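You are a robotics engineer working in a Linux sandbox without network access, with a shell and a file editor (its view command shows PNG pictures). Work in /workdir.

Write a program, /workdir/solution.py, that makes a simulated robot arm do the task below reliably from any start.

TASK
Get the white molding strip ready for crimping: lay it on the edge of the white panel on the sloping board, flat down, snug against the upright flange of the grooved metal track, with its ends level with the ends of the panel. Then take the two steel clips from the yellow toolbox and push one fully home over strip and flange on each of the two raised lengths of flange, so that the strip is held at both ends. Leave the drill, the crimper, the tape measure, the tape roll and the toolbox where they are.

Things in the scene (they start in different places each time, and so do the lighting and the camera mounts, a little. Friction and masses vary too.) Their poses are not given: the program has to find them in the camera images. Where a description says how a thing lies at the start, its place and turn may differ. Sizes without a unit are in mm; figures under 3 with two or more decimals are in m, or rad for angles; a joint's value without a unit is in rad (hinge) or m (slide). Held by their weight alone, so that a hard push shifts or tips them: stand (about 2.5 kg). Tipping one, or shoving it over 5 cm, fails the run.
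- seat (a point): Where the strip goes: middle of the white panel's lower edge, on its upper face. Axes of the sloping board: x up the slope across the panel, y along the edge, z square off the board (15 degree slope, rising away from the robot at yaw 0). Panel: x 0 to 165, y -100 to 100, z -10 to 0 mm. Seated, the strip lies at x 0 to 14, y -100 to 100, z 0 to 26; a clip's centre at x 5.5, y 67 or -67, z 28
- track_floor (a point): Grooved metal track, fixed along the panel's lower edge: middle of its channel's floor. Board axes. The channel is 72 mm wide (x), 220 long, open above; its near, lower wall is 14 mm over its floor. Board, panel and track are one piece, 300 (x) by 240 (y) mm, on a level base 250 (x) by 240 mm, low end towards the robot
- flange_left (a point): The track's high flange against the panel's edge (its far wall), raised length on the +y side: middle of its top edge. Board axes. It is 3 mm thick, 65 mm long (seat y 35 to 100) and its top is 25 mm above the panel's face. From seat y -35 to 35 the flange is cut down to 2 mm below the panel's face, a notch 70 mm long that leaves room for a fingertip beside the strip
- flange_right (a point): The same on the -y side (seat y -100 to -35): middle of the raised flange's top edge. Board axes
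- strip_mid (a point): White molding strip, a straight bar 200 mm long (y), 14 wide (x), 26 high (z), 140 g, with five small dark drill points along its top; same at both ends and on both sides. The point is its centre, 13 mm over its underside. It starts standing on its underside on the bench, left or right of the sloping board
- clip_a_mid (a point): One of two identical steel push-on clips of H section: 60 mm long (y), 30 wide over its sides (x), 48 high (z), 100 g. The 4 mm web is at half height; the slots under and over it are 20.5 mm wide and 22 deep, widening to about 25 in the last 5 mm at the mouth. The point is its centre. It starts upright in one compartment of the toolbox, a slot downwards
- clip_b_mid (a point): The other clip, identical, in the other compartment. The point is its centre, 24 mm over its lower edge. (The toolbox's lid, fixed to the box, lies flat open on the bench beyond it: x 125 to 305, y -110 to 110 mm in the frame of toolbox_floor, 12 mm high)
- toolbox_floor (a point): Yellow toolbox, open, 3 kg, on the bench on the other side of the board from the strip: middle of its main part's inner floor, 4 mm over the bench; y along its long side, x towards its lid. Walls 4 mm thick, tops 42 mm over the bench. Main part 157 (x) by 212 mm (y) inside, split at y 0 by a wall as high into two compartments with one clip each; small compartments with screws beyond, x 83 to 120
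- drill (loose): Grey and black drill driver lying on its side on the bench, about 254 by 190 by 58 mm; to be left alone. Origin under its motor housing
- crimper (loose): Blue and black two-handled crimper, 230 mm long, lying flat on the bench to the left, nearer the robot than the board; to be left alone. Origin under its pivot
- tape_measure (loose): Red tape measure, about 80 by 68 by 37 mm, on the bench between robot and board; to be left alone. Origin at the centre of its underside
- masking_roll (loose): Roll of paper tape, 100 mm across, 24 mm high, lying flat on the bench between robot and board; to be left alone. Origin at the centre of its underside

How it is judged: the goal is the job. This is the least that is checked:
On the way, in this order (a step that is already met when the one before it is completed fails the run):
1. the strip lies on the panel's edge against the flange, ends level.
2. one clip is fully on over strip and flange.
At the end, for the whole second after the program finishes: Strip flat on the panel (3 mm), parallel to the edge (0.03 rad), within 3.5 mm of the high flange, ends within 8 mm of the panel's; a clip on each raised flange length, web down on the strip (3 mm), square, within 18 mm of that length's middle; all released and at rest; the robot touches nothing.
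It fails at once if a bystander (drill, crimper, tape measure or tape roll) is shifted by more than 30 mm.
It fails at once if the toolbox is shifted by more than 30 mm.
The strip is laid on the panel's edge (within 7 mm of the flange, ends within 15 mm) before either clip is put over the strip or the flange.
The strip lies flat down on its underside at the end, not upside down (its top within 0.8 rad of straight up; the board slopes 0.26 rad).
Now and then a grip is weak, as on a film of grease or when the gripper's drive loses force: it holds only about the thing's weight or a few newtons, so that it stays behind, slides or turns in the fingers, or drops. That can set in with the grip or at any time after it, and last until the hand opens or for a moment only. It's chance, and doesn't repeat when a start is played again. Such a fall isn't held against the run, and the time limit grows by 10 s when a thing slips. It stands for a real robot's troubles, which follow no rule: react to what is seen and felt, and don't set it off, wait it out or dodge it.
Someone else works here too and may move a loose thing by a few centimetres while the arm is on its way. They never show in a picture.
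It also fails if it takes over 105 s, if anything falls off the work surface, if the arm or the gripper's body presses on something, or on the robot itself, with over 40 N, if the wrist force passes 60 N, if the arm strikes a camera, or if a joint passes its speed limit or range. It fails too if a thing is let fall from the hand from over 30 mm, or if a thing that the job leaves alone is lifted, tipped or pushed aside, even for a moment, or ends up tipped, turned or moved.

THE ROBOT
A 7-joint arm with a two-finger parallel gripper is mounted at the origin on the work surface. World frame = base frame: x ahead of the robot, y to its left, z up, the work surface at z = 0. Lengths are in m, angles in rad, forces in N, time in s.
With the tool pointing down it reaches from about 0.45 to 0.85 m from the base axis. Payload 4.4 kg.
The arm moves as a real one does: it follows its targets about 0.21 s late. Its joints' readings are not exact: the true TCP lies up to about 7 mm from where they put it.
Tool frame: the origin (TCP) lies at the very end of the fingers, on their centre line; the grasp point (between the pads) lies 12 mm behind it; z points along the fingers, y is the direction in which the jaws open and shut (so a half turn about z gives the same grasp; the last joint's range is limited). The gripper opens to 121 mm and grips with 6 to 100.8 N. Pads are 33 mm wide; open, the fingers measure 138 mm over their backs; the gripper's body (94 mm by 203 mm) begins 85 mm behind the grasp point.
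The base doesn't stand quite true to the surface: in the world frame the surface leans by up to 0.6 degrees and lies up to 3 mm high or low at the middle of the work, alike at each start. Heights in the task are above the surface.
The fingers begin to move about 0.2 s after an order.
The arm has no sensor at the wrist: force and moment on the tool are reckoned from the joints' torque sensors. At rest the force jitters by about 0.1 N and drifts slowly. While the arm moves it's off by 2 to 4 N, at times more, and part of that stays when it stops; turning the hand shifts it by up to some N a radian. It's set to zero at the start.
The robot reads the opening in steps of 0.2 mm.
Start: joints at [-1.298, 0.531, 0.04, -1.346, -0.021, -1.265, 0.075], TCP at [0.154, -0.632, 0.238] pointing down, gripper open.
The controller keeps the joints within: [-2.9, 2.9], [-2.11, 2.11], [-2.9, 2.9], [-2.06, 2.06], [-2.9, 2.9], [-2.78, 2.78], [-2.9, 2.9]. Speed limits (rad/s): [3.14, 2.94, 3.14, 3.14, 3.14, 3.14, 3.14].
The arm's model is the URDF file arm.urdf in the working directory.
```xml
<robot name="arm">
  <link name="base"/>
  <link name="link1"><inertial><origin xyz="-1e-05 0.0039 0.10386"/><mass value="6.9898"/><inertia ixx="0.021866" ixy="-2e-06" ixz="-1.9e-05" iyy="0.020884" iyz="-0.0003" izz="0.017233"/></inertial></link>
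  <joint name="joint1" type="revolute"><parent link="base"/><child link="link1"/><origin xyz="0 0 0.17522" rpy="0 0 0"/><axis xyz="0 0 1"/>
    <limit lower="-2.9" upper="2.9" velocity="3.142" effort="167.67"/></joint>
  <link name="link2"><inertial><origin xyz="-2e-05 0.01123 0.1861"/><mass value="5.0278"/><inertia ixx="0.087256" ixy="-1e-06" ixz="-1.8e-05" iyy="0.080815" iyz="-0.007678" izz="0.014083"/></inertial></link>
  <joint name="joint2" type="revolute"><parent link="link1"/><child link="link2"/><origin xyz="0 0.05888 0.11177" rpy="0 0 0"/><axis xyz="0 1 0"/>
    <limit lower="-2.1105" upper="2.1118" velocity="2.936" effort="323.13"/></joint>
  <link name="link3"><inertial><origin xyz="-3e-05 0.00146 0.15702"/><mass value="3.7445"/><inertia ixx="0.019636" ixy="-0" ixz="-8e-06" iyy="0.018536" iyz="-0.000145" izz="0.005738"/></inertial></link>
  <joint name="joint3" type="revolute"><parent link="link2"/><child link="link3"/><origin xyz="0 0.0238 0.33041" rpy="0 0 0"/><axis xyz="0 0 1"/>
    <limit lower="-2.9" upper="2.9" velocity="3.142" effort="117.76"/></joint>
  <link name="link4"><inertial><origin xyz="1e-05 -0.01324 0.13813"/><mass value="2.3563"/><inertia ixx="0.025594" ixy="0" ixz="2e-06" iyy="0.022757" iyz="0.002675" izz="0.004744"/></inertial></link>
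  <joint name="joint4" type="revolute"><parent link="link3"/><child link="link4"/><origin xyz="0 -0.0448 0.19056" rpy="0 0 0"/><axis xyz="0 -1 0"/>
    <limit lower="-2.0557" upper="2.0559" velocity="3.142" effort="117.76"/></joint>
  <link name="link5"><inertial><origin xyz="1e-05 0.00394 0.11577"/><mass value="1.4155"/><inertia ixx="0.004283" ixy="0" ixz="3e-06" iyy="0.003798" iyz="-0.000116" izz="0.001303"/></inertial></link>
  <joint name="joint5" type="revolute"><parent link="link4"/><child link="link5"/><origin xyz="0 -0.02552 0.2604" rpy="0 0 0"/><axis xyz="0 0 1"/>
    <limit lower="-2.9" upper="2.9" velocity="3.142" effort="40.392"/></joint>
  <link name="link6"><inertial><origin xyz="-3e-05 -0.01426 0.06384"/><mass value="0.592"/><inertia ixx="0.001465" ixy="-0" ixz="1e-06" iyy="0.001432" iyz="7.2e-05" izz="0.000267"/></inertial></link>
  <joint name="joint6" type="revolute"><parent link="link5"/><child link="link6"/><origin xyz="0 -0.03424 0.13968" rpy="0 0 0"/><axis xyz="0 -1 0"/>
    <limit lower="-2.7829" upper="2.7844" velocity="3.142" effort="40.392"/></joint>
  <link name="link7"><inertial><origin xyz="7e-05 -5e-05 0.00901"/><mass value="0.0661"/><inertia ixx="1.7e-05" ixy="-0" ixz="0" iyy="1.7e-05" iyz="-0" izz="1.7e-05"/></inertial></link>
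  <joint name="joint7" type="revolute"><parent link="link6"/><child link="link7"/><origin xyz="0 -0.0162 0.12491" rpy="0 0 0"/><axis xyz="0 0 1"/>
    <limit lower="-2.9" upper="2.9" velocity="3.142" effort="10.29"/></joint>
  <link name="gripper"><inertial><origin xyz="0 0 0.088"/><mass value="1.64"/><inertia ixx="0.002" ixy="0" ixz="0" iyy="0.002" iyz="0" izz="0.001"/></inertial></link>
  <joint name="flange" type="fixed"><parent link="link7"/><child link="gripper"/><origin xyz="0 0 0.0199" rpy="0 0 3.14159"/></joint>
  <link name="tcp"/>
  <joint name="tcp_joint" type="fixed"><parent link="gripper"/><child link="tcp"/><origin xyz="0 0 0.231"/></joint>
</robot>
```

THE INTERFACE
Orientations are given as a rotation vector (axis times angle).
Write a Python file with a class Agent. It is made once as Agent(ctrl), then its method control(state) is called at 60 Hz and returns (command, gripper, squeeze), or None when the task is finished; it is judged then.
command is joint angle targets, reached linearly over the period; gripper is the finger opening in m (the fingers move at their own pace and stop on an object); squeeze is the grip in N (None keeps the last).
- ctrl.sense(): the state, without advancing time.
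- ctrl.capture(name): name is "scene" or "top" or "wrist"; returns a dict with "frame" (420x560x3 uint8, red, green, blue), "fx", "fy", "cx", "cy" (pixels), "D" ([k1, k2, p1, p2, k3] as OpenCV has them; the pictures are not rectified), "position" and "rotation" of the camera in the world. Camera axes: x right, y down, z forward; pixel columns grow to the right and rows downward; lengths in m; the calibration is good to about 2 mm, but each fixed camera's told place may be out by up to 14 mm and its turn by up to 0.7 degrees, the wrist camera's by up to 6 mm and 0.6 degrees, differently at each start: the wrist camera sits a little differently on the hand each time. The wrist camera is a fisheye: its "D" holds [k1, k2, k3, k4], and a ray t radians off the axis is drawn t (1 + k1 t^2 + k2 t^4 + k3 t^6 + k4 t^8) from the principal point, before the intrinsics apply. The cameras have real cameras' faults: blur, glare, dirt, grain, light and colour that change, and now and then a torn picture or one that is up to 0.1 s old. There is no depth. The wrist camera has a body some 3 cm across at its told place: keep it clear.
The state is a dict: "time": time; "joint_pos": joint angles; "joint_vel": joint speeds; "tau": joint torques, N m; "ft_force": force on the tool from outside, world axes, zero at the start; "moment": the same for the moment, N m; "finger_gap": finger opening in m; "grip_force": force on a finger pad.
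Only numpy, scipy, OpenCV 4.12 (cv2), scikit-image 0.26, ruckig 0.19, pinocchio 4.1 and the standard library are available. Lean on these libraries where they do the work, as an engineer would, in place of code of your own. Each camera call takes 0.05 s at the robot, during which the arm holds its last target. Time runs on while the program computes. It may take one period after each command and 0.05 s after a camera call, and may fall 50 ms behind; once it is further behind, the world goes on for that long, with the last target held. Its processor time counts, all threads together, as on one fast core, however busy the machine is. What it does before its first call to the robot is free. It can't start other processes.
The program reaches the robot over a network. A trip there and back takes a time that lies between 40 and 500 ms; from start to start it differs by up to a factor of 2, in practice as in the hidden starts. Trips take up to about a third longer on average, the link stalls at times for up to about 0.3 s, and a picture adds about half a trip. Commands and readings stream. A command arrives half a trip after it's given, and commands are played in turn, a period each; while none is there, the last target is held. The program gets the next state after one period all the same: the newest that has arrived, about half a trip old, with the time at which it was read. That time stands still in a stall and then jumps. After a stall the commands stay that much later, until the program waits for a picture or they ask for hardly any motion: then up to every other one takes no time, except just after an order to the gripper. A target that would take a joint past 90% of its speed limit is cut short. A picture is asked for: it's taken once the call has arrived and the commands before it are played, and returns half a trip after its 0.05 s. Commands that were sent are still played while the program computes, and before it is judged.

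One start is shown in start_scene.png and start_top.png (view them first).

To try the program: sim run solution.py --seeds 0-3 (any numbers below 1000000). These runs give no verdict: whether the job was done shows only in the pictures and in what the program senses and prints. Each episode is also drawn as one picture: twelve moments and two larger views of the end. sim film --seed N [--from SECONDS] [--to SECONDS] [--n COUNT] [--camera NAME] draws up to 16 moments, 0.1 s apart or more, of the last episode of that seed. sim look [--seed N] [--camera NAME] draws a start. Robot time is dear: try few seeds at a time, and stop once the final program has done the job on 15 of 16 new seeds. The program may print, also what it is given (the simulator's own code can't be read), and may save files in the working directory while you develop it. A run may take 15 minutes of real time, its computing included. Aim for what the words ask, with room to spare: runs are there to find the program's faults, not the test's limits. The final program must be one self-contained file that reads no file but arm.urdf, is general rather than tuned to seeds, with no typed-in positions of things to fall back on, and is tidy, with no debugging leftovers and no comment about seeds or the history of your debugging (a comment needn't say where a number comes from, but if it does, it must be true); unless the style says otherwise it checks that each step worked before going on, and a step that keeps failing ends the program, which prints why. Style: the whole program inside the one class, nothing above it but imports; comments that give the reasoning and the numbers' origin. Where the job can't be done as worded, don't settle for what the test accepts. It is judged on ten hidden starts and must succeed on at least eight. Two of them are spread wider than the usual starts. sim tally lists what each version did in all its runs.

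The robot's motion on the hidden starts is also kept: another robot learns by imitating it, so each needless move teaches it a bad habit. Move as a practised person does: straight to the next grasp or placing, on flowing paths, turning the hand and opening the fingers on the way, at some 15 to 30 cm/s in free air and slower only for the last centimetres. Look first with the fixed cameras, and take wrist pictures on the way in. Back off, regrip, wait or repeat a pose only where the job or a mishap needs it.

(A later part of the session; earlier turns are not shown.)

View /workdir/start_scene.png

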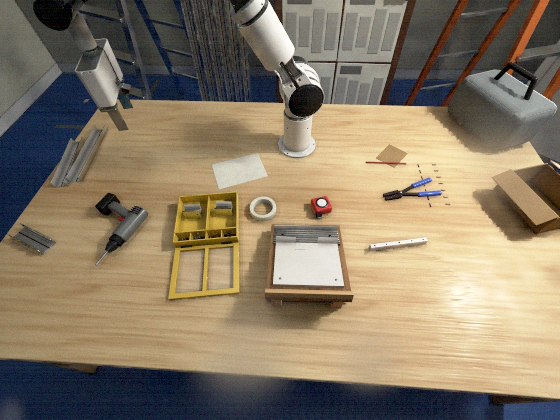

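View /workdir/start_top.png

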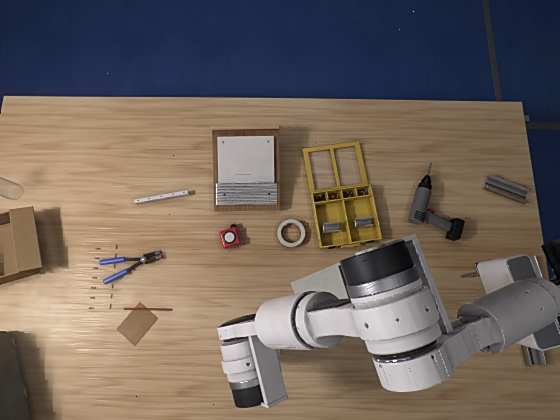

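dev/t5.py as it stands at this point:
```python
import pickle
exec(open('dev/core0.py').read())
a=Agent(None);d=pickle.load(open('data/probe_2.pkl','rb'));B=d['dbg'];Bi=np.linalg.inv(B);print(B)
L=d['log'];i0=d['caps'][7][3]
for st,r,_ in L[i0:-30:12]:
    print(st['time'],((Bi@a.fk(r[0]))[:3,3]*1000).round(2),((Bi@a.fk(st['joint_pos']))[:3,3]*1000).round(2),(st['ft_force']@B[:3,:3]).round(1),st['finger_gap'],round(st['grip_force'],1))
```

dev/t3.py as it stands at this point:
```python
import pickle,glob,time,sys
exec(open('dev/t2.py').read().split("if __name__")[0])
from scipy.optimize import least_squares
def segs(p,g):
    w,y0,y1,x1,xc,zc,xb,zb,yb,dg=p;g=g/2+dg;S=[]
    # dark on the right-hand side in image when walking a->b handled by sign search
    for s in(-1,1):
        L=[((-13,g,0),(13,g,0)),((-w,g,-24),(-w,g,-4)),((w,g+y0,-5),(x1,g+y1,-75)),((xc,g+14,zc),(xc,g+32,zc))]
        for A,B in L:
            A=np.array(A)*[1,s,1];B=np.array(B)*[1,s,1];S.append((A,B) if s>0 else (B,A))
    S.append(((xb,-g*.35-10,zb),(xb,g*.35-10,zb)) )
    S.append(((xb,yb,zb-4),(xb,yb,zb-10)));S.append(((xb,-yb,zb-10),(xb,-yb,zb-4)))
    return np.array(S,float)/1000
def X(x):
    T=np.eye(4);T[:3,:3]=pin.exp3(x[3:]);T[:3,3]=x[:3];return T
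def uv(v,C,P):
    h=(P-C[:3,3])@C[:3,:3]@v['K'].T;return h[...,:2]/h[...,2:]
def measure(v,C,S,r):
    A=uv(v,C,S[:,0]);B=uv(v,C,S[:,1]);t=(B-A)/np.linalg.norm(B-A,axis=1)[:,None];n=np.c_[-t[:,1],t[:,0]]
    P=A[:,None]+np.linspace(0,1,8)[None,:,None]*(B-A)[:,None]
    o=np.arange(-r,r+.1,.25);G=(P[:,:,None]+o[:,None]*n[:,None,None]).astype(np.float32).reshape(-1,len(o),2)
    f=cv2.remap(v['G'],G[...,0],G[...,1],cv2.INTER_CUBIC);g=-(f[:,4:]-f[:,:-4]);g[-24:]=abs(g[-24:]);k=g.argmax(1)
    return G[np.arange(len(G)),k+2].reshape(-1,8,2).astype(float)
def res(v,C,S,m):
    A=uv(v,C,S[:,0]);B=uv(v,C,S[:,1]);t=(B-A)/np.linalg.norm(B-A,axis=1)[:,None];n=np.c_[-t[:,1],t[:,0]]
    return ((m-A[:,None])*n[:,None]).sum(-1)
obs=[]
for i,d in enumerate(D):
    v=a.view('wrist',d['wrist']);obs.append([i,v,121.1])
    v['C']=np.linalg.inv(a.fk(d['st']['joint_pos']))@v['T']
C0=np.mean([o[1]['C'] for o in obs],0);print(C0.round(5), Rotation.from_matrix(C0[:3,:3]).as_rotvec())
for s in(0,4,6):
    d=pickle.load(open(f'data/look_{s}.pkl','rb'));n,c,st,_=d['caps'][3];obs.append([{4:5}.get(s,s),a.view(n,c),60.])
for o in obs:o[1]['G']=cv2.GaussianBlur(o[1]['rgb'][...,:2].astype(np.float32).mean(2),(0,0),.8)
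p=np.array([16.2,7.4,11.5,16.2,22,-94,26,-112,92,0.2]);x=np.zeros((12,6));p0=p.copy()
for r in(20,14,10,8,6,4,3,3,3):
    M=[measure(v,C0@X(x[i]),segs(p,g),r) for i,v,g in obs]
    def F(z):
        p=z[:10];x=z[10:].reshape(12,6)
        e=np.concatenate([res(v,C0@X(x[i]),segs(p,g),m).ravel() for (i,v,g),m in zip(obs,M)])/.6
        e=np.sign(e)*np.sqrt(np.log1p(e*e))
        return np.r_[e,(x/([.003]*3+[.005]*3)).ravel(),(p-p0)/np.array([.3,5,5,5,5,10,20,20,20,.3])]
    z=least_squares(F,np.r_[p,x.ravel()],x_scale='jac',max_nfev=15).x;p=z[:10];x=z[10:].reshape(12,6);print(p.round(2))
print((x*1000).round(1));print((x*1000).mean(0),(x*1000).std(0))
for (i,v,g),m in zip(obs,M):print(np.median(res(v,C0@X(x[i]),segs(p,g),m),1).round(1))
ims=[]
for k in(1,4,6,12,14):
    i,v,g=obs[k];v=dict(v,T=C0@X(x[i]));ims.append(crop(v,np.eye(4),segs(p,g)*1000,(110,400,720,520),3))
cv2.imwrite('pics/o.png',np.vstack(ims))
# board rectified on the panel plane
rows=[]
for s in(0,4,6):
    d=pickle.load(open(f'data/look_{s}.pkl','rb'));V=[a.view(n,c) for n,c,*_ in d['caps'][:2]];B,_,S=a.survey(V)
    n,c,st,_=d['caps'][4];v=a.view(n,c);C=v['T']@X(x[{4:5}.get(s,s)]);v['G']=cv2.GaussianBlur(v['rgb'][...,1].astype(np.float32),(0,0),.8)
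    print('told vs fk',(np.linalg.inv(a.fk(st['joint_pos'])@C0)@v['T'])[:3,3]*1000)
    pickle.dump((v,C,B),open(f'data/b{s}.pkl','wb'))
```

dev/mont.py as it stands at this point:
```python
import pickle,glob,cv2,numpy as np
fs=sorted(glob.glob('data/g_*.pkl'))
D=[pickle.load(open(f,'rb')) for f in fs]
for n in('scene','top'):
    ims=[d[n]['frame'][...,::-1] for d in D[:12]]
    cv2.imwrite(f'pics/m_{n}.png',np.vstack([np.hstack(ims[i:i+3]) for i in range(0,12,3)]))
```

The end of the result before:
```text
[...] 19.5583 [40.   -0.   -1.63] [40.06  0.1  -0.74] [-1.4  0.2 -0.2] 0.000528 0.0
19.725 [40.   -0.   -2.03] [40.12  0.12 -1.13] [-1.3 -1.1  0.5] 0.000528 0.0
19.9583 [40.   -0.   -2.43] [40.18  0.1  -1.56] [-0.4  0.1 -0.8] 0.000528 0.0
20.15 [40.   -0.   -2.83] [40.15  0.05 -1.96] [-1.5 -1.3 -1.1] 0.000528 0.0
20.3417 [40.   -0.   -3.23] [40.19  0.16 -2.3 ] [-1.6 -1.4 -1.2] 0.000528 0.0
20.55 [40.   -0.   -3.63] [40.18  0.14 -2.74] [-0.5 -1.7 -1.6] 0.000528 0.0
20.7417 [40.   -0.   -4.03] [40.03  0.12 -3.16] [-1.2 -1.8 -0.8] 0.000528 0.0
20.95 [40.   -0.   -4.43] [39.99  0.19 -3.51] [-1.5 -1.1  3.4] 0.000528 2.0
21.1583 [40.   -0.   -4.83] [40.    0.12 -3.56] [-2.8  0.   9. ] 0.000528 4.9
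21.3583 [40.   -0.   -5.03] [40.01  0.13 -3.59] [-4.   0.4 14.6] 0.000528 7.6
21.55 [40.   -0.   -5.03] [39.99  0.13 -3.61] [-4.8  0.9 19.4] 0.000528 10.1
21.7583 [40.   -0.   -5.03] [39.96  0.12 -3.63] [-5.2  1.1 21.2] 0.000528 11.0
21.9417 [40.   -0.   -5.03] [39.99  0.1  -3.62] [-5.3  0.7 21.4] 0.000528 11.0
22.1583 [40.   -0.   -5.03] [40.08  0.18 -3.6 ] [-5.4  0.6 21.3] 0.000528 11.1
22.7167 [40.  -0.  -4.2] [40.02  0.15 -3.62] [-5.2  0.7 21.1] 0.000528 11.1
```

```bash
cd /workdir; cat > dev/t6.py <<'E'
import pickle,glob,time,sys
src=open('dev/t3.py').read();exec(src[:src.index('obs=[]')])
d=pickle.load(open('data/probe_2.pkl','rb'));B=d['dbg'];p=np.array([16.1,7.6,11.6,16.3,22,-94,26,-112,92.6,.3])
W=[(a.view(n,c),st) for n,c,st,_ in d['caps'] if n=='wrist']
for v,_ in W:v['G']=cv2.GaussianBlur(v['rgb'][...,1].astype(np.float32),(0,0),.8)
v,st=W[0];C0=np.linalg.inv(a.fk(st['joint_pos']))@v['T'];x=np.zeros(6);S=segs(p,121.1)
for r in(16,10,6,3,3):
    m=measure(v,C0@X(x),S,r);x=least_squares(lambda x:np.r_[res(v,C0@X(x),S,m).ravel()/.6,x/([.003]*3+[.005]*3)],x,loss='cauchy',x_scale=.01).x
print(x*1000);E=X(x)
exec(src[src.index('def X(x)'):src.index('obs=[]')].replace('g[-24:]=abs(g[-24:]);',''))
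v=W[1][0];C=v['T']@E
S=np.array([((165,60,0),(165,-90,0)),((155,-100,0),(10,-100,0)),((60,100,0),(30,100,0))[::-1]])[:,::-1]/1000;x=np.zeros(6)
S[2]=np.array([(.05,.1,0),(.01,.1,0)])
for r in(20,10,4,3):
    m=measure(v,np.linalg.inv(B@X(x))@C,S,r)
    x=least_squares(lambda x:np.r_[res(v,np.linalg.inv(B@X(x))@C,S,m).ravel(),x/[.02,.02,.02,.005,.005,.1]],x,loss='soft_l1',x_scale=.01).x
print(x.round(4),res(v,np.linalg.inv(B@X(x))@C,S,m).round(1));B=B@X(x);print(B)
ims=[]
for v,_ in W[1:]:
    C=v['T']@E;print((np.linalg.inv(B)@C)[:3,3].round(3))
    xs,ys=np.meshgrid(np.arange(-110,220,.5),np.arange(135,-135,-.5));p=uv(v,np.linalg.inv(B)@C,np.stack([xs,ys,0*xs],-1)/1000).astype(np.float32)
    im=cv2.remap(v['rgb'],p[...,0],p[...,1],cv2.INTER_CUBIC)[...,::-1].copy()
    for k in range(-100,220,10):
        for y in(30,270,480):cv2.line(im,((k+110)*2,y),((k+110)*2,y+(12 if k%50==0 else 5)),(0,0,255))
    ims.append(im)
    pr=im[330:400,:,1].astype(float).mean(0);g=np.gradient(pr);print([(i/2-110,round(g[i])) for i in range(3,650) if abs(g[i])>3 and abs(g[i])==abs(g[i-3:i+4]).max()])
cv2.imwrite('pics/o.png',np.vstack([np.hstack(ims[:3]),np.hstack(ims[3:6])]))
E
python dev/t6.py
```

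View /workdir/pics/o.png

```text
[ 0.48619413 -4.12107728 -0.90643202  0.22306889 -9.08745989 -3.36930428]
[-0.0076 -0.0147 -0.0035 -0.0009 -0.0007  0.0053] [[ 0.7  0.2 -0.  -0.3  0.  -0.2 -0.2 -0.2]
 [-0.3 -0.3 -0.  -0.3  0.2  0.8 -0.2  0.3]
 [-0.  -0.  -0.  -0.  -0.   0.   0.   0. ]]
[[ 0.95569455  0.14456294 -0.25641661  0.60550083]
 [-0.13903304  0.98949303  0.03966553 -0.02765721]
 [ 0.25945662 -0.00225775  0.96575212  0.06661427]
 [ 0.          0.          0.          1.        ]]
[ 0.044 -0.001  0.305]
[(-94.5, -5), (-80.0, 6), (-76.0, -4), (-61.0, -4), (-50.5, -6), (-48.0, 5), (-41.5, -5), (-38.5, 3), (-31.5, -5), (-29.0, 6), (-21.5, -5), (-19.0, 5), (-12.0, -4), (-8.5, 5), (-4.0, -5), (0.0, 6), (165.0, -12), (192.5, 6), (206.0, 4)]
[ 0.124 -0.     0.285]
[(-90.5, -7), (-80.5, 4), (-62.0, 3), (-58.0, -5), (-54.0, 4), (-48.5, -5), (-44.0, 4), (-38.5, -6), (-36.0, 3), (-29.0, -4), (-26.0, 5), (-19.0, -6), (-16.0, 6), (0.5, 8), (29.0, -4), (31.5, 3), (164.5, -18), (189.5, 9), (202.0, 6)]
[-0.025 -0.01   0.284]
[(-97.0, -6), (-79.0, 9), (-76.0, -7), (-62.5, -5), (-59.5, 6), (-56.0, 3), (-52.5, -11), (-50.5, 10), (-43.5, -8), (-40.5, 6), (-33.0, -7), (-31.0, 8), (-24.0, -8), (-21.5, 5), (-13.5, -7), (-11.5, 7), (-0.5, 5), (7.0, 3), (166.0, -11), (195.0, 6), (209.5, -8)]
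[0.044 0.03  0.255]
[(-93.5, -7), (-80.0, 5), (-60.5, -5), (-57.5, 4), (-51.0, -6), (-48.0, 5), (-41.0, -5), (-38.5, 5), (-31.5, -4), (-29.0, 6), (-22.0, -7), (-19.0, 6), (-12.0, -7), (-9.0, 6), (0.0, 3), (3.5, 3), (165.0, -13), (193.0, 7), (210.0, -7)]
[ 0.064 -0.07   0.226]
[(-91.0, -7), (-81.0, 4), (-59.0, -5), (-56.0, 4), (-49.5, -6), (-46.5, 5), (-39.5, -6), (-37.0, 5), (-30.0, -3), (-27.5, 4), (-20.5, -5), (-18.0, 5), (-10.5, 4), (0.0, 8), (28.5, -8), (164.5, -14), (193.0, 7), (206.0, -10)]
[ 0.064 -0.07   0.211]
[(-90.5, -7), (-81.0, 4), (-58.5, -5), (-55.0, 4), (-49.0, -7), (-45.5, 5), (-39.5, -7), (-36.5, 5), (-29.5, -4), (-27.0, 5), (-20.0, -6), (-17.5, 6), (-11.5, 3), (0.0, 9), (28.5, -9), (164.5, -15), (193.5, 7), (206.5, -11)]
```

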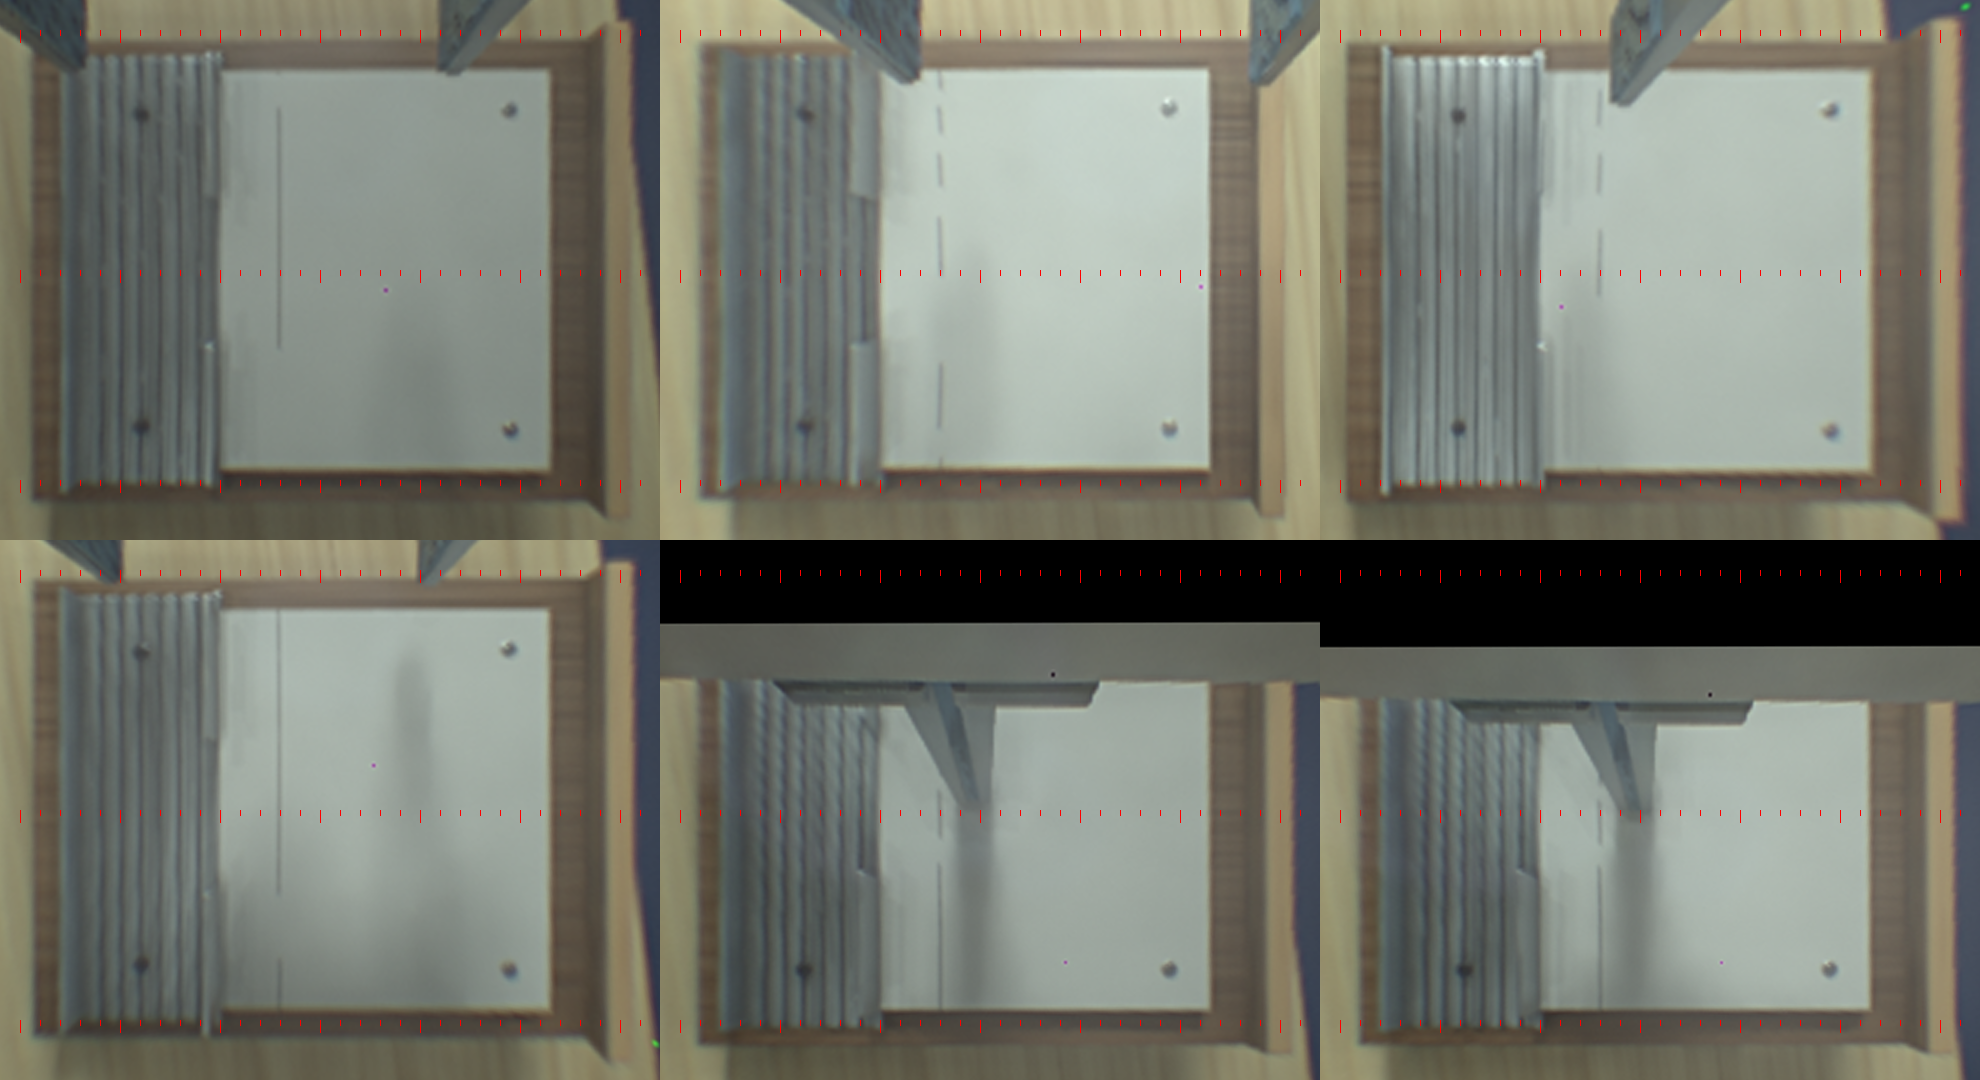

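```bash
cd /workdir; cat > solution.py <<'E'
import cv2
import numpy as np
import pinocchio as pin
import ruckig
from scipy.spatial.transform import Rotation


class Agent:
    DT = 1 / 60
    SLOPE = np.radians(15)
    SEAT_Z = 0.067
    CRUISE_Z = 0.16
    FAST = 0.28
    GRIP = 10.0
    STRIP_TCP = -0.005
    CLIP_TCP = 0.002
    DOTS = np.array([(0, y, 13) for y in (-85, -45, 0, 45, 85)]) / 1000

    def __init__(self, ctrl):
        self.ctrl = ctrl
        self.model = pin.buildModelFromUrdf("arm.urdf")
        self.data = self.model.createData()
        self.tcp = self.model.getFrameId("tcp")
        self.lenses = {}
        self.job = None
        self.opening = 0.121
        self.squeeze = self.GRIP
        self.mount_error = np.eye(4)
        self._dbg = []

    def control(self, state):
        self.state = state
        if self.job is None:
            self.q = np.array(state["joint_pos"], float)
            self.aim = self.fk(self.q)
            self.job = self.run()
        try:
            next(self.job)
        except StopIteration:
            return None
        except RuntimeError as reason:
            print("Giving up:", reason)
            return None
        return self.q.copy(), self.opening, self.squeeze

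    def log(self, *a):
        print(f"{self.state['time']:.1f}", *[np.round(x, 2).tolist() if not isinstance(x, str) else x for x in a])

    # ------------------------------------------------------------ geometry

    @staticmethod
    def pose(x=0.0, y=0.0, z=0.0, yaw=0.0, pitch=0.0, roll=0.0):
        return pin.SE3(pin.rpy.rpyToMatrix(roll, pitch, yaw), np.array([x, y, z], float)).homogeneous

    @staticmethod
    def twist(d):
        return pin.SE3(pin.exp3(d[3:]), d[:3]).homogeneous

    @staticmethod
    def apply(T, points):
        return points @ T[:3, :3].T + T[:3, 3]

    @staticmethod
    def line(a, b, n):
        return np.linspace(a, b, n) / 1000

    @staticmethod
    def span(half, step):
        return np.arange(-round(half / step), round(half / step) + 1) * step

    def over(self, T, side, x=0.0, y=0.0, z=0.0):
        return T @ self.pose(x, y, z, yaw=side * np.pi / 2, roll=np.pi)

    @staticmethod
    def at_height(T, z):
        T = T.copy()
        T[2, 3] = z
        return T

    def to_vector(self, T):
        axis = np.cross([0, 0, -1], T[:3, 2])
        tilt = axis / np.sinc(np.arccos(np.clip(-T[2, 2], -1, 1)) / np.pi)
        x = pin.exp3(-tilt) @ T[:3, 0]
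        bearing = np.arctan2(T[1, 3], T[0, 3])
        turn = (np.arctan2(x[1], x[0]) - bearing + np.pi) % (2 * np.pi) - np.pi
        return np.r_[T[:3, 3], tilt[:2], bearing + turn]

    def to_pose(self, v):
        return self.twist(np.r_[v[:5], 0]) @ self.pose(yaw=v[5], roll=np.pi)

    def wrist_turn(self, T):
        return abs(self.to_vector(T)[5] - np.arctan2(T[1, 3], T[0, 3]))

    # -------------------------------------------------------------- motion

    def fk(self, q):
        pin.framesForwardKinematics(self.model, self.data, q)
        return self.data.oMf[self.tcp].homogeneous.copy()

    def hand(self):
        return self.fk(self.state["joint_pos"])

    def command(self, T):
        for pull in (0.02, 0.0):
            now = self.fk(self.q)
            error = np.r_[T[:3, 3] - now[:3, 3], pin.log3(T[:3, :3] @ now[:3, :3].T)]
            J = pin.computeFrameJacobian(self.model, self.data, self.q, self.tcp, pin.LOCAL_WORLD_ALIGNED)
            inverse = J.T @ np.linalg.inv(J @ J.T + 1e-4 * np.eye(6))
            swivel = -pull * self.q[2] * np.eye(7)[2] * min(1, np.linalg.norm(error) / 0.002)
            self.q = self.q + inverse @ (error - J @ swivel) + swivel
        self.aim = T

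    def move(self, *legs, stop=None):
        start = here = self.to_vector(self.aim)
        plan, begin, end = [], 0.0, 0.0
        for goal, speed, blend in legs:
            step = self.to_vector(goal) - here
            length = max(np.linalg.norm(step[:3]), 0.22 * np.linalg.norm(step[3:]), 1e-5)
            middle = here[:2] + step[:2] / 2
            radius = min(0.5, np.linalg.norm(here[:2]), np.linalg.norm(goal[:2, 3]))
            bulge = np.r_[middle * max(0, radius / np.linalg.norm(middle) - 1), np.zeros(4)]
            limits = ruckig.InputParameter(1)
            limits.target_position = [1.0]
            limits.max_velocity = [speed / length]
            limits.max_acceleration = [0.8 / length]
            limits.max_jerk = [5.0 / length]
            profile = ruckig.Trajectory(1)
            ruckig.Ruckig(1).calculate(limits, profile)
            begin = max(begin, end - profile.duration)
            times = np.linspace(0, profile.duration, 200)
            done = np.array([profile.at_time(t)[0][0] for t in times])
            plan.append((begin + times, done, step, bulge))
            end = begin + profile.duration
            begin += np.interp(1 - blend / length, done, times)
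            here = here + step
        t, rate, stopping = 0.0, 1.0, False
        while t < end and rate > 0:
            stopping = stopping or bool(stop and stop())
            if stopping:
                rate -= self.DT / 0.3
            t += self.DT * max(rate, 0)
            v = start.copy()
            for times, done, step, bulge in plan:
                s = np.interp(t, times, done)
                v += s * step + 4 * s * (1 - s) * bulge
            self.command(self.to_pose(v))
            yield
        return not stopping

    def travel(self, goal, stop=None, clear=0.04):
        z = max(self.CRUISE_Z, goal[2, 3])
        legs = [(self.at_height(goal, z), self.FAST, 0.11), (goal, 0.22, 0)]
        if self.aim[2, 3] < z - 0.01:
            up = self.aim.copy()
            rise = (z - up[2, 3]) / -up[2, 2]
            up[:3, 3] -= up[:3, 2] * rise
            legs.insert(0, (up, 0.22, max(rise - clear, 0.0)))
        return (yield from self.move(*legs, stop=stop))

    def wait(self, seconds):
        for _ in range(round(seconds / self.DT)):
            yield

    def until(self, test, seconds):
        for _ in range(round(seconds / self.DT)):
            if test():
                return True
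            yield
        return False

    def feel(self, direction, reach, speed, force):
        rest = np.array(self.state["ft_force"])
        start, gone, count = self.aim, 0.0, 0
        for _ in range(round((reach / speed + self.lag) / self.DT)):
            count = count + 1 if (rest - self.state["ft_force"]) @ direction > force else 0
            if count >= 2:
                break
            gone = min(reach, gone + speed * self.DT)
            self.command(self.pose(*(direction * gone)) @ start)
            yield
        else:
            return None
        gone = (self.hand()[:3, 3] - start[:3, 3]) @ direction
        yield from self.move((self.pose(*(direction * (gone + 0.0002))) @ start, 0.02, 0))
        return gone

    # -------------------------------------------------------------- vision

    def view(self, name, held=None):
        shot = self.ctrl.capture(name)
        if name not in self.lenses:
            K = np.array([[shot["fx"], 0, shot["cx"]], [0, shot["fy"], shot["cy"]], [0, 0, 1]])
            D = np.array(shot["D"], float)
            if name == "wrist":
                flat = np.array([[300, 0, 380], [0, 300, 400], [0, 0, 1.0]])
                maps = cv2.fisheye.initUndistortRectifyMap(K, D, np.eye(3), flat, (760, 520), cv2.CV_32FC1)
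            else:
                flat = K
                maps = cv2.initUndistortRectifyMap(K, D, None, K, shot["frame"].shape[1::-1], cv2.CV_32FC1)
            self.lenses[name] = flat, maps
        K, maps = self.lenses[name]
        raw = cv2.remap(shot["frame"], *maps, cv2.INTER_CUBIC)
        rgb = cv2.GaussianBlur(raw.astype(np.float32), (0, 0), 0.8)
        red, green, blue = cv2.split(cv2.log(rgb + 10))
        camera = self.twist(np.r_[shot["position"], shot["rotation"]])
        view = dict(raw=raw, K=K, camera=camera, grey=rgb[..., 1].copy(), blue=blue,
                    white=2 * blue - red, yellow=green - blue)
        if name == "wrist":
            view["dots"] = cv2.morphologyEx(cv2.GaussianBlur(green, (0, 0), 0.7), cv2.MORPH_BLACKHAT, np.ones((9, 9)))
            view["camera"] = camera @ self.mount_error
            if hasattr(self, "mount"):
                view["hand"] = camera @ np.linalg.inv(self.mount)
                self.blank_hand(view, held)
        return view

    def project(self, view, points):
        h = self.apply(np.linalg.inv(view["camera"]), points) @ view["K"].T
        return h[..., :2] / h[..., 2:]

    def blank_hand(self, view, held):
        g = self.ctrl.sense()["finger_gap"] * 500
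        boxes = [((-26, 26), (-93, 93), (-150, -112))]
        for s in (-1, 1):
            boxes += [((-17, 17), (s * g, s * (g + 11)), (-94, 0)), ((-22, 22), (s * g, s * (g + 40)), (-112, -94))]
        mask = np.zeros(view["grey"].shape, np.uint8)
        for box in boxes + ([held] if held else []):
            corners = np.array(np.meshgrid(*box)).reshape(3, -1).T / 1000
            hull = cv2.convexHull(np.int32(self.project(view, self.apply(view["hand"], corners))))
            cv2.fillConvexPoly(mask, hull, 1)
        view["hidden"] = cv2.dilate(mask, np.ones((5, 5))) > 0
        view["open"] = {key: view[key] for key in ("grey", "dots")}
        for key in ("grey", "blue", "white", "yellow", "dots"):
            view[key] = np.where(view["hidden"], np.float32("nan"), view[key])

    def sample(self, image, uv):
        uv = uv.astype(np.float32)
        return cv2.remap(image, uv[..., 0], uv[..., 1], cv2.INTER_LINEAR, borderValue=float("nan"))

    def scan(self, view, template, T, reach, turn, step, turn_step):
        probes, rate = template
        M = view["K"] @ np.linalg.inv(view["camera"])[:3]
        rx, ry = np.broadcast_to(reach, 2)
        shifts = np.stack(np.meshgrid(self.span(rx, step), self.span(ry, step), [0]), -1).reshape(-1, 3)
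        moved = (shifts @ M[:, :3].T).astype(np.float32)
        best = -np.inf, T
        for angle in self.span(turn, turn_step):
            turned = T.copy()
            turned[:3, :3] = pin.utils.rotate("z", angle) @ T[:3, :3]
            values = []
            for feature, points in probes:
                h = (self.apply(turned, points) @ M[:, :3].T + M[:, 3]).astype(np.float32)
                depth = moved[:, 2:] + h[:, 2]
                values.append(cv2.remap(view[feature], (moved[:, :1] + h[:, 0]) / depth,
                                        (moved[:, 1:2] + h[:, 1]) / depth, cv2.INTER_LINEAR, borderValue=float("nan")))
            scores = rate(*values)
            k = scores.argmax()
            if scores[k] > best[0]:
                best = float(scores[k]), self.pose(*shifts[k]) @ turned
        return best

    def locate(self, views, template, T, reach, turn, step, turn_step):
        options = []
        for view in views:
            guess = self.scan(view, template, T, reach, turn, step, turn_step)[1]
            near = 0.03 if len(views) > 1 else 1.5 * step
            options.append([self.scan(v, template, guess, near, turn_step, step / 2, turn_step / 3) for v in views])
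        found = max(options, key=lambda option: sum(score for score, _ in option))
        scores = np.array([max(score, 1e-3) for score, _ in found])
        T = found[scores.argmax()][1]
        T[:3, 3] = np.average([F[:3, 3] for _, F in found], axis=0, weights=scores ** 2)
        return scores.max(), T

    @staticmethod
    def contrast(difference, scale):
        return np.nan_to_num(np.tanh(difference / scale))

    def outline(self, feature, sides, margin, scale):
        inside, outside = [], []
        for a, b, n in sides:
            inward = np.cross([0, 0, 1], np.subtract(b, a))
            inward = inward / np.linalg.norm(inward) * margin
            inside.append(self.line(a, b, n) + inward)
            outside.append(self.line(a, b, n) - inward)
        return ([(feature, np.vstack(inside)), (feature, np.vstack(outside))],
                lambda i, o: self.contrast(i - o, scale).mean(1))

    PANEL = [((30, -100, 0), (158, -100, 0), 8), ((165, -92, 0), (165, 92, 0), 12), ((158, 100, 0), (30, 100, 0), 8)]
    TRACK = [((-78.5, 100, 4), (-78.5, -100, 4), 8)]
    BOARD = [((-100, -105, -12.5), (-100, 105, -12.5), 8)]
    BOX = [((-72, -110, 38), (114, -110, 38), 10), ((114, 110, 38), (-72, 110, 38), 10), ((-82.5, 100, 38), (-82.5, -100, 38), 10)]
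    LID = [((140, -110, 8), (295, -110, 8), 6), ((305, -100, 8), (305, 100, 8), 8), ((295, 110, 8), (140, 110, 8), 6)]
    CLIP = [((14.5, -26, 24), (14.5, 26, 24), 8), ((-14.5, 26, 24), (-14.5, -26, 24), 8),
            ((7, 30, 2), (-7, 30, 2), 4), ((-7, -30, 2), (7, -30, 2), 4)]

    def strip_template(self, close):
        probes = [("white", self.line((x, -90, z), (x, 90, z), 8)) for x, z in ((0, 13), (-24, 0), (24, 0))]
        probes += [("white", self.line((0, -112, 13), (0, 112, 13), 2))]

        def rate(top, left, right, beyond):
            ridge = self.contrast(top - np.fmax(left, right), 0.5)
            ends = self.contrast(top[:, [0, -1]] - beyond, 0.5).mean(1)
            return 0.8 * ridge.mean(1) + 0.2 * ends if close else 0.45 * (ridge.mean(1) + ridge.min(1)) + 0.1 * ends
        return probes, rate

    def fit(self, view, T, sigma, reaches, edges=(), dots=None):
        sigma = np.array(sigma) / 1000
        points, ahead, kinds = [np.zeros((0, 3))], [np.zeros((0, 3))], []
        for feature, sign, sides in edges:
            for a, b, n in sides:
                points.append(self.line(a, b, 2 * n))
                ahead.append(points[-1] + np.subtract(b, a) * 1e-5)
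            kinds.append((feature, sign, 2 * sum(side[2] for side in sides)))
        points, ahead = np.vstack(points), np.vstack(ahead)
        d = np.zeros(6)
        for reach in reaches:
            now = T @ self.twist(d)
            rows = []
            first = 0
            for feature, sign, n in kinds:
                P = points[first:first + n]
                uv = self.project(view, self.apply(now, P))
                along = self.project(view, self.apply(now, ahead[first:first + n])) - uv
                along /= np.linalg.norm(along, axis=1, keepdims=True)
                normal = along[:, ::-1] * [1, -1]
                offsets = self.span(reach + 1, 0.5)
                line = uv[:, None] + offsets[:, None] * normal[:, None]
                profile = sum(self.sample(view[feature], line + k * along[:, None]) for k in (-1.5, 0, 1.5))
                slope = profile[:, 4:] - profile[:, :-4]
                slope = sign * slope if sign else abs(slope)
                seen = ~np.isnan(slope).any(1)
                slope = slope[seen]
                peak = slope.argmax(1)
                weight = np.maximum(slope - 0.6 * slope.max(1, keepdims=True), 0) * (abs(np.arange(slope.shape[1]) - peak[:, None]) < 5) + 1e-9
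                found = uv[seen] + normal[seen] * (weight @ offsets[2:-2] / weight.sum(1))[:, None]
                rows.append((P[seen], normal[seen], found, np.full(len(found), 0.6)))
                first += n
            if dots is not None:
                r = int(min(reach, 5)) + 2
                grid = np.stack(np.meshgrid(np.arange(-r, r + 1), np.arange(-r, r + 1)), -1)
                for P, uv in zip(dots, self.project(view, self.apply(now, dots))):
                    patch = self.sample(view["dots"], uv + grid)
                    if np.isnan(patch[r - 2:r + 3, r - 2:r + 3]).any():
                        continue
                    patch = np.nan_to_num(patch)
                    weight = np.maximum(patch - 0.6 * patch.max(), 0) + 1e-9
                    found = uv + (weight[..., None] * grid).sum((0, 1)) / weight.sum()
                    rows.append((np.array([P, P]), np.eye(2), np.array([found, found]), np.full(2, 0.3 if patch.max() > 0.05 else 30)))
            if not sum(len(row[0]) for row in rows):
                return T, 0.0
            P, normal, found, noise = (np.concatenate(column) for column in zip(*rows))

            def miss(d):
                return ((self.project(view, self.apply(T @ self.twist(d), P)) - found) * normal).sum(1)
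            error = miss(d)
            J = np.stack([(miss(d + 1e-5 * e) - error) / 1e-5 for e in np.eye(6)], 1)
            step = np.zeros(6)
            for width in (reach, reach / 2, reach / 4, reach / 4):
                w = 1 / (1 + ((error + J @ step) / max(width, 0.5)) ** 2) / noise ** 2
                step = -np.linalg.solve(J.T * w @ J + np.diag(sigma ** -2), J.T @ (w * error) + d / sigma ** 2)
            d = d + step
        good = (abs(miss(d)) < 1.0) & (noise < 1)
        self._dbg.append(dict(raw=view["raw"], model=self.project(view, self.apply(T @ self.twist(d), P)), found=found, good=good, t=self.state["time"]))
        return T @ self.twist(d), good.sum() / max(len(good), 6 if not edges else 20)

    def calibrate(self):
        view = self.view("wrist")
        mount = np.linalg.inv(self.hand()) @ view["camera"]
        g = self.state["finger_gap"] * 500 + 0.3
        sides = [((26, -32, -112), (26, 12, -112), 4)]
        for s in (-1, 1):
            for a, b in (((-13, g, 0), (13, g, 0)), ((-16.1, g, -24), (-16.1, g, -4)),
                         ((16.1, g + 7.6, -5), (16.3, g + 11.6, -75)), ((22, g + 14, -94), (22, g + 32, -94))):
                sides.append((*[np.multiply(p, (1, s, 1)) for p in (a, b)[::s]], 4))
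        body = [((26, s * 92.6, -116), (26, s * 92.6, -122), 2) for s in (-1, 1)]
        inv = np.linalg.inv(mount)
        sides = [(*(self.apply(inv, np.array([a, b]) / 1000) * 1000), n) for a, b, n in sides]
        body = [(*(self.apply(inv, np.array([a, b]) / 1000) * 1000), n) for a, b, n in body]
        T, quality = self.fit(view, view["camera"], [3, 3, 3, 5, 5, 5], (16, 10, 6, 3, 3), [("grey", 1, sides), ("grey", 0, body)])
        self.log("calib", quality, (np.linalg.inv(T) @ view["camera"])[:3, 3] * 1000, pin.log3((np.linalg.inv(T) @ view["camera"])[:3, :3]) * 1000)
        if quality > 0.6:
            self.mount, self.mount_error = mount, np.linalg.inv(T) @ view["camera"]
        return quality > 0.6

    def survey(self):
        views = [self.view("top"), self.view("scene")]
        s1, self.board = self.locate(views, self.outline("blue", self.PANEL, 0.009, 0.8), self.pose(0.6, 0, self.SEAT_Z, pitch=-self.SLOPE), (0.24, 0.26), 0.7, 0.014, 0.1)
        s2, self.box = self.locate(views, self.outline("yellow", self.BOX + self.LID, 0.009, 0.4), self.pose(0.52, 0, 0.004), (0.24, 0.62), 1.0, 0.016, 0.1)
        self.side = np.sign(self.board[1, 3] - self.box[1, 3])
        s3, self.strip = self.locate(views, self.strip_template(False), self.pose(0.55, self.board[1, 3] + self.side * 0.40, 0.013), (0.26, 0.25), 1.57, 0.008, 0.08)
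        self.log("survey", [s1, s2, s3], self.board[:3, 3], self.box[:3, 3], self.strip[:3, 3])
        return min(s1, s2, s3) > 0.25

    def look(self, held=None, settle=0.33):
        yield from self.wait(settle)
        return self.view("wrist", held)

    def see_board(self, view, wide=True):
        T = self.board
        if wide:
            T = self.locate([view], self.outline("blue", self.PANEL, 0.006, 0.8), T, 0.056, 0.2, 0.007, 0.05)[1]
        T, _ = self.fit(view, T, [10, 10, 5, 8, 8, 50], (10, 5), [("grey", 1, self.PANEL)])
        T = T @ self.twist(np.r_[0, 0, 0, pin.log3(T[:3, :3].T @ self.board[:3, :3])[:2], 0])
        T, quality = self.fit(view, T, [10, 10, 8, 8, 8, 50], (6, 3, 2), [("grey", 1, self.PANEL), ("white", 1, self.TRACK), ("grey", -1, self.BOARD)],
                              np.array([(-0.042, y, -0.008) for y in (-0.08, 0.08)]))
        D = np.linalg.inv(self.board) @ T
        self.log("board", quality, D[:3, 3] * 1000, pin.log3(D[:3, :3]) * 1000, T[2, 3] * 1000)
        if quality > 0.5:
            self.board = T
        return quality > 0.5

    def see_seated_strip(self, view):
        seat = self.board @ self.pose(0.007, 0, 0.013)
        T, quality = self.fit(view, seat, [3, 5, 0.3, 1, 1, 15], (5, 3, 2), dots=self.DOTS)
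        D = np.linalg.inv(seat) @ T
        self.log("seated", quality, D[:3, 3] * 1000, pin.log3(D[:3, :3]) * 1000)
        return D, quality

    # ---------------------------------------------------------------- task

    def grasp(self, T, width):
        yield from self.move((T, 0.12, 0))
        yield from self.wait(0.05)
        self.opening = 0.0
        yield from self.until(lambda: self.state["grip_force"] > 0.6 * self.GRIP and self.state["finger_gap"] < width + 0.002, 2.5)
        self.log("grasp", self.state["finger_gap"] * 1000, self.state["grip_force"], self.state["ft_force"])
        return abs(self.state["finger_gap"] - width) < 0.003

    def release(self, width):
        self.opening = width + 0.02
        yield from self.until(lambda: self.state["finger_gap"] > width + 0.002, 2.0)

    def run(self):
        t0 = self.state["time"]
        self.survey()
        self.calibrate()
        self.lag = 0.6
        side = self.side
        self.opening = 0.07
        yield from self.travel(self.over(self.strip, side, 0, -side * 0.02, 0.045))
        view = yield from self.look()
        score, T = self.locate([view], self.strip_template(True), self.strip, 0.07, 0.5, 0.005, 0.06)
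        T, quality = self.fit(view, T, [5, 5, 6, 5, 1, 50], (5, 3, 2), dots=self.DOTS)
        self.log("strip", score, quality, (T - self.strip)[:3, 3] * 1000)
        self.strip = T
        self.opening = 0.045
        yield from self.grasp(self.over(T, side, z=self.STRIP_TCP), 0.014)
        h = 0.013 + self.STRIP_TCP
        yield from self.travel(self.over(self.board, side, 0.012, 0, 0.065), clear=0.08)
        view = yield from self.look(((-100, 100), (-7, 7), (-18, 8)))
        self.see_board(view)
        B = self.board
        yield from self.move((self.over(B, side, 0.011, 0, h + 0.03), 0.12, 0.02), (self.over(B, side, 0.0095, 0, h + 0.003), 0.06, 0))
        yield from self.wait(0.3)
        a = yield from self.feel(-B[:3, 0], 0.005, 0.003, 5)
        b = yield from self.feel(-B[:3, 2], 0.007, 0.005, 6)
        self.log("feel", -1 if a is None else a * 1000, -1 if b is None else b * 1000)
        yield from self.release(0.014)
        view = self.view("wrist")
        self.see_board(view, False)
        self.see_seated_strip(view)
        for k in (1, -1):
            self.opening = 0.07
            guess = self.box @ self.pose(0, k * side * 0.054, 0.024)
            if k == -1:
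                guess = other
            yield from self.travel(self.over(guess, side, 0, -side * 0.015, 0.06))
            view = yield from self.look()
            score, T = self.locate([view], self.outline("yellow", self.BOX, 0.006, 0.4), self.box, 0.056, 0.2, 0.007, 0.05)
            T, quality = self.fit(view, T, [10, 10, 6, 5, 5, 50], (8, 4, 3), [("yellow", 1, self.BOX)])
            self.log("box", score, quality, (T - self.box)[:3, 3] * 1000, T[2, 3] * 1000)
            self.box = T
            other = self.box @ self.pose(0, -k * side * 0.054, 0.024)
            probes, rate = self.outline("yellow", self.CLIP, 0.005, 0.4)
            score, T = self.locate([view], (probes, lambda i, o: rate(o, i)), self.box @ self.pose(0, k * side * 0.054, 0.024), (0.06, 0.04), 0.8, 0.004, 0.1)
            T, quality = self.fit(view, T, [5, 5, 0.1, 0.1, 0.1, 100], (5, 3, 3), [("yellow", -1, self.CLIP)])
            self.log("clip", score, quality, (np.linalg.inv(self.box) @ T)[:3, 3] * 1000)
            self.opening = 0.055
            yield from self.grasp(self.over(T, side, z=self.CLIP_TCP), 0.030)
            h = 0.028 + self.CLIP_TCP
            yield from self.travel(self.over(self.board, side, 0.0055, -side * 0.05, h + 0.05))
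            view = yield from self.look(((-30, 30), (-15, 15), (-22, 26)))
            self.see_board(view)
            self.see_seated_strip(view)
            B, y = self.board, k * side * 0.067
            yield from self.move((self.over(B, side, 0.0055, y, h + 0.04), 0.2, 0.005), (self.over(B, side, 0.0055, y, h + 0.004), 0.04, 0))
            b = yield from self.feel(-B[:3, 2], 0.009, 0.008, 6)
            self.log("feel", -1 if b is None else b * 1000)
            yield from self.release(0.030)
            self.view("wrist")
        yield from self.move((self.aim @ self.pose(z=-0.07), 0.2, 0))
        yield from self.look()
E
cat > dev/dbg.py <<'E'
import pickle,sys,cv2,numpy as np
d=pickle.load(open(sys.argv[1],'rb'));ims=[];last=None
for e in d['dbg']:
    if last is None or not np.array_equal(e['raw'],last):
        im=cv2.resize(e['raw'][220:520,160:640,::-1],None,fx=1.3,fy=1.3,interpolation=cv2.INTER_CUBIC);ims.append(im);last=e['raw'];cv2.putText(im,'%.1f'%e['t'],(5,20),0,.6,(0,0,255),2)
    for m,g in zip(e['model'],e['good']):
        cv2.circle(im,tuple(np.int32(((m-[160,220]+.5)*1.3-.5)*16).tolist()),14,(0,200,0) if g else (0,0,255),-1,cv2.LINE_AA,4)
ims=ims[int(sys.argv[2]) if len(sys.argv)>2 else 0:][:12]
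while len(ims)%3: ims.append(ims[0]*0)
cv2.imwrite('pics/o.png',np.vstack([np.hstack(ims[i:i+3]) for i in range(0,len(ims),3)]))
E
cat > dev/t7.py <<'E'
import pickle,glob
exec(open('solution.py').read())
class C:
    def capture(s,n): return s.d[n]
    def sense(s): return s.d['st']
for f in sorted(glob.glob('data/g_*.pkl')):
    c=C();c.d=pickle.load(open(f,'rb'));a=Agent(c);a.state=c.d['st'];a.survey();a.calibrate()
E
python dev/t7.py
```

```text
0.0 survey [0.9, 0.77, 0.9] [0.64, -0.08, 0.07] [0.55, -0.42, 0.0] [0.46, 0.45, 0.01]
0.0 calib 0.99 [-1.93, -3.25, 1.91] [3.27, 2.48, 6.52]
0.0 survey [0.88, 0.84, 0.96] [0.57, 0.09, 0.07] [0.57, -0.31, 0.0] [0.43, 0.41, 0.01]
0.0 calib 0.96 [3.83, -1.93, 1.35] [5.07, 0.68, 3.61]
0.0 survey [0.85, 0.77, 0.94] [0.5, -0.0, 0.07] [0.46, -0.32, 0.0] [0.58, 0.3, 0.01]
0.0 calib 0.91 [-0.6, -0.25, 3.46] [0.79, 1.68, 2.33]
0.0 survey [0.93, 0.76, 0.86] [0.61, -0.01, 0.07] [0.47, -0.36, 0.0] [0.53, 0.31, 0.01]
0.0 calib 0.98 [-0.2, -4.2, -0.81] [-0.05, -6.21, -3.94]
0.0 survey [0.91, 0.89, 0.89] [0.68, -0.08, 0.07] [0.48, 0.32, 0.0] [0.43, -0.27, 0.01]
0.0 calib 0.91 [-1.63, 4.87, -0.67] [1.08, -1.28, -4.36]
0.0 survey [0.89, 0.81, 0.9] [0.66, 0.1, 0.07] [0.51, -0.26, 0.0] [0.46, 0.26, 0.01]
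0.0 calib 0.99 [-0.24, 3.01, -3.14] [4.53, 0.17, 5.85]
0.0 survey [0.88, 0.77, 0.96] [0.66, 0.02, 0.07] [0.43, 0.38, 0.0] [0.62, -0.23, 0.01]
0.0 calib 0.88 [-2.08, -1.18, 5.27] [1.82, 1.82, 3.83]
0.0 survey [0.91, 0.8, 0.9] [0.58, 0.03, 0.07] [0.46, -0.26, 0.0] [0.53, 0.39, 0.01]
0.0 calib 0.99 [2.16, -0.27, 1.91] [2.54, -4.11, 5.5]
0.0 survey [0.9, 0.75, 0.93] [0.62, -0.02, 0.07] [0.43, 0.31, 0.0] [0.45, -0.37, 0.01]
0.0 calib 0.98 [1.46, -1.33, 2.21] [3.32, -1.06, -6.18]
0.0 survey [0.84, 0.76, 0.89] [0.51, 0.01, 0.07] [0.51, 0.42, 0.0] [0.63, -0.24, 0.01]
0.0 calib 0.98 [-2.44, -1.28, 2.88] [-5.77, -2.49, 0.37]
0.0 survey [0.91, 0.81, 0.92] [0.52, 0.06, 0.07] [0.48, -0.28, 0.0] [0.48, 0.34, 0.01]
0.0 calib 0.96 [3.21, -2.88, -2.78] [-1.32, 3.04, 4.55]
0.0 survey [0.9, 0.78, 0.89] [0.54, 0.04, 0.07] [0.4, 0.38, 0.0] [0.57, -0.27, 0.01]
0.0 calib 0.94 [-0.89, -4.07, -2.18] [0.64, -8.3, -2.83]
```

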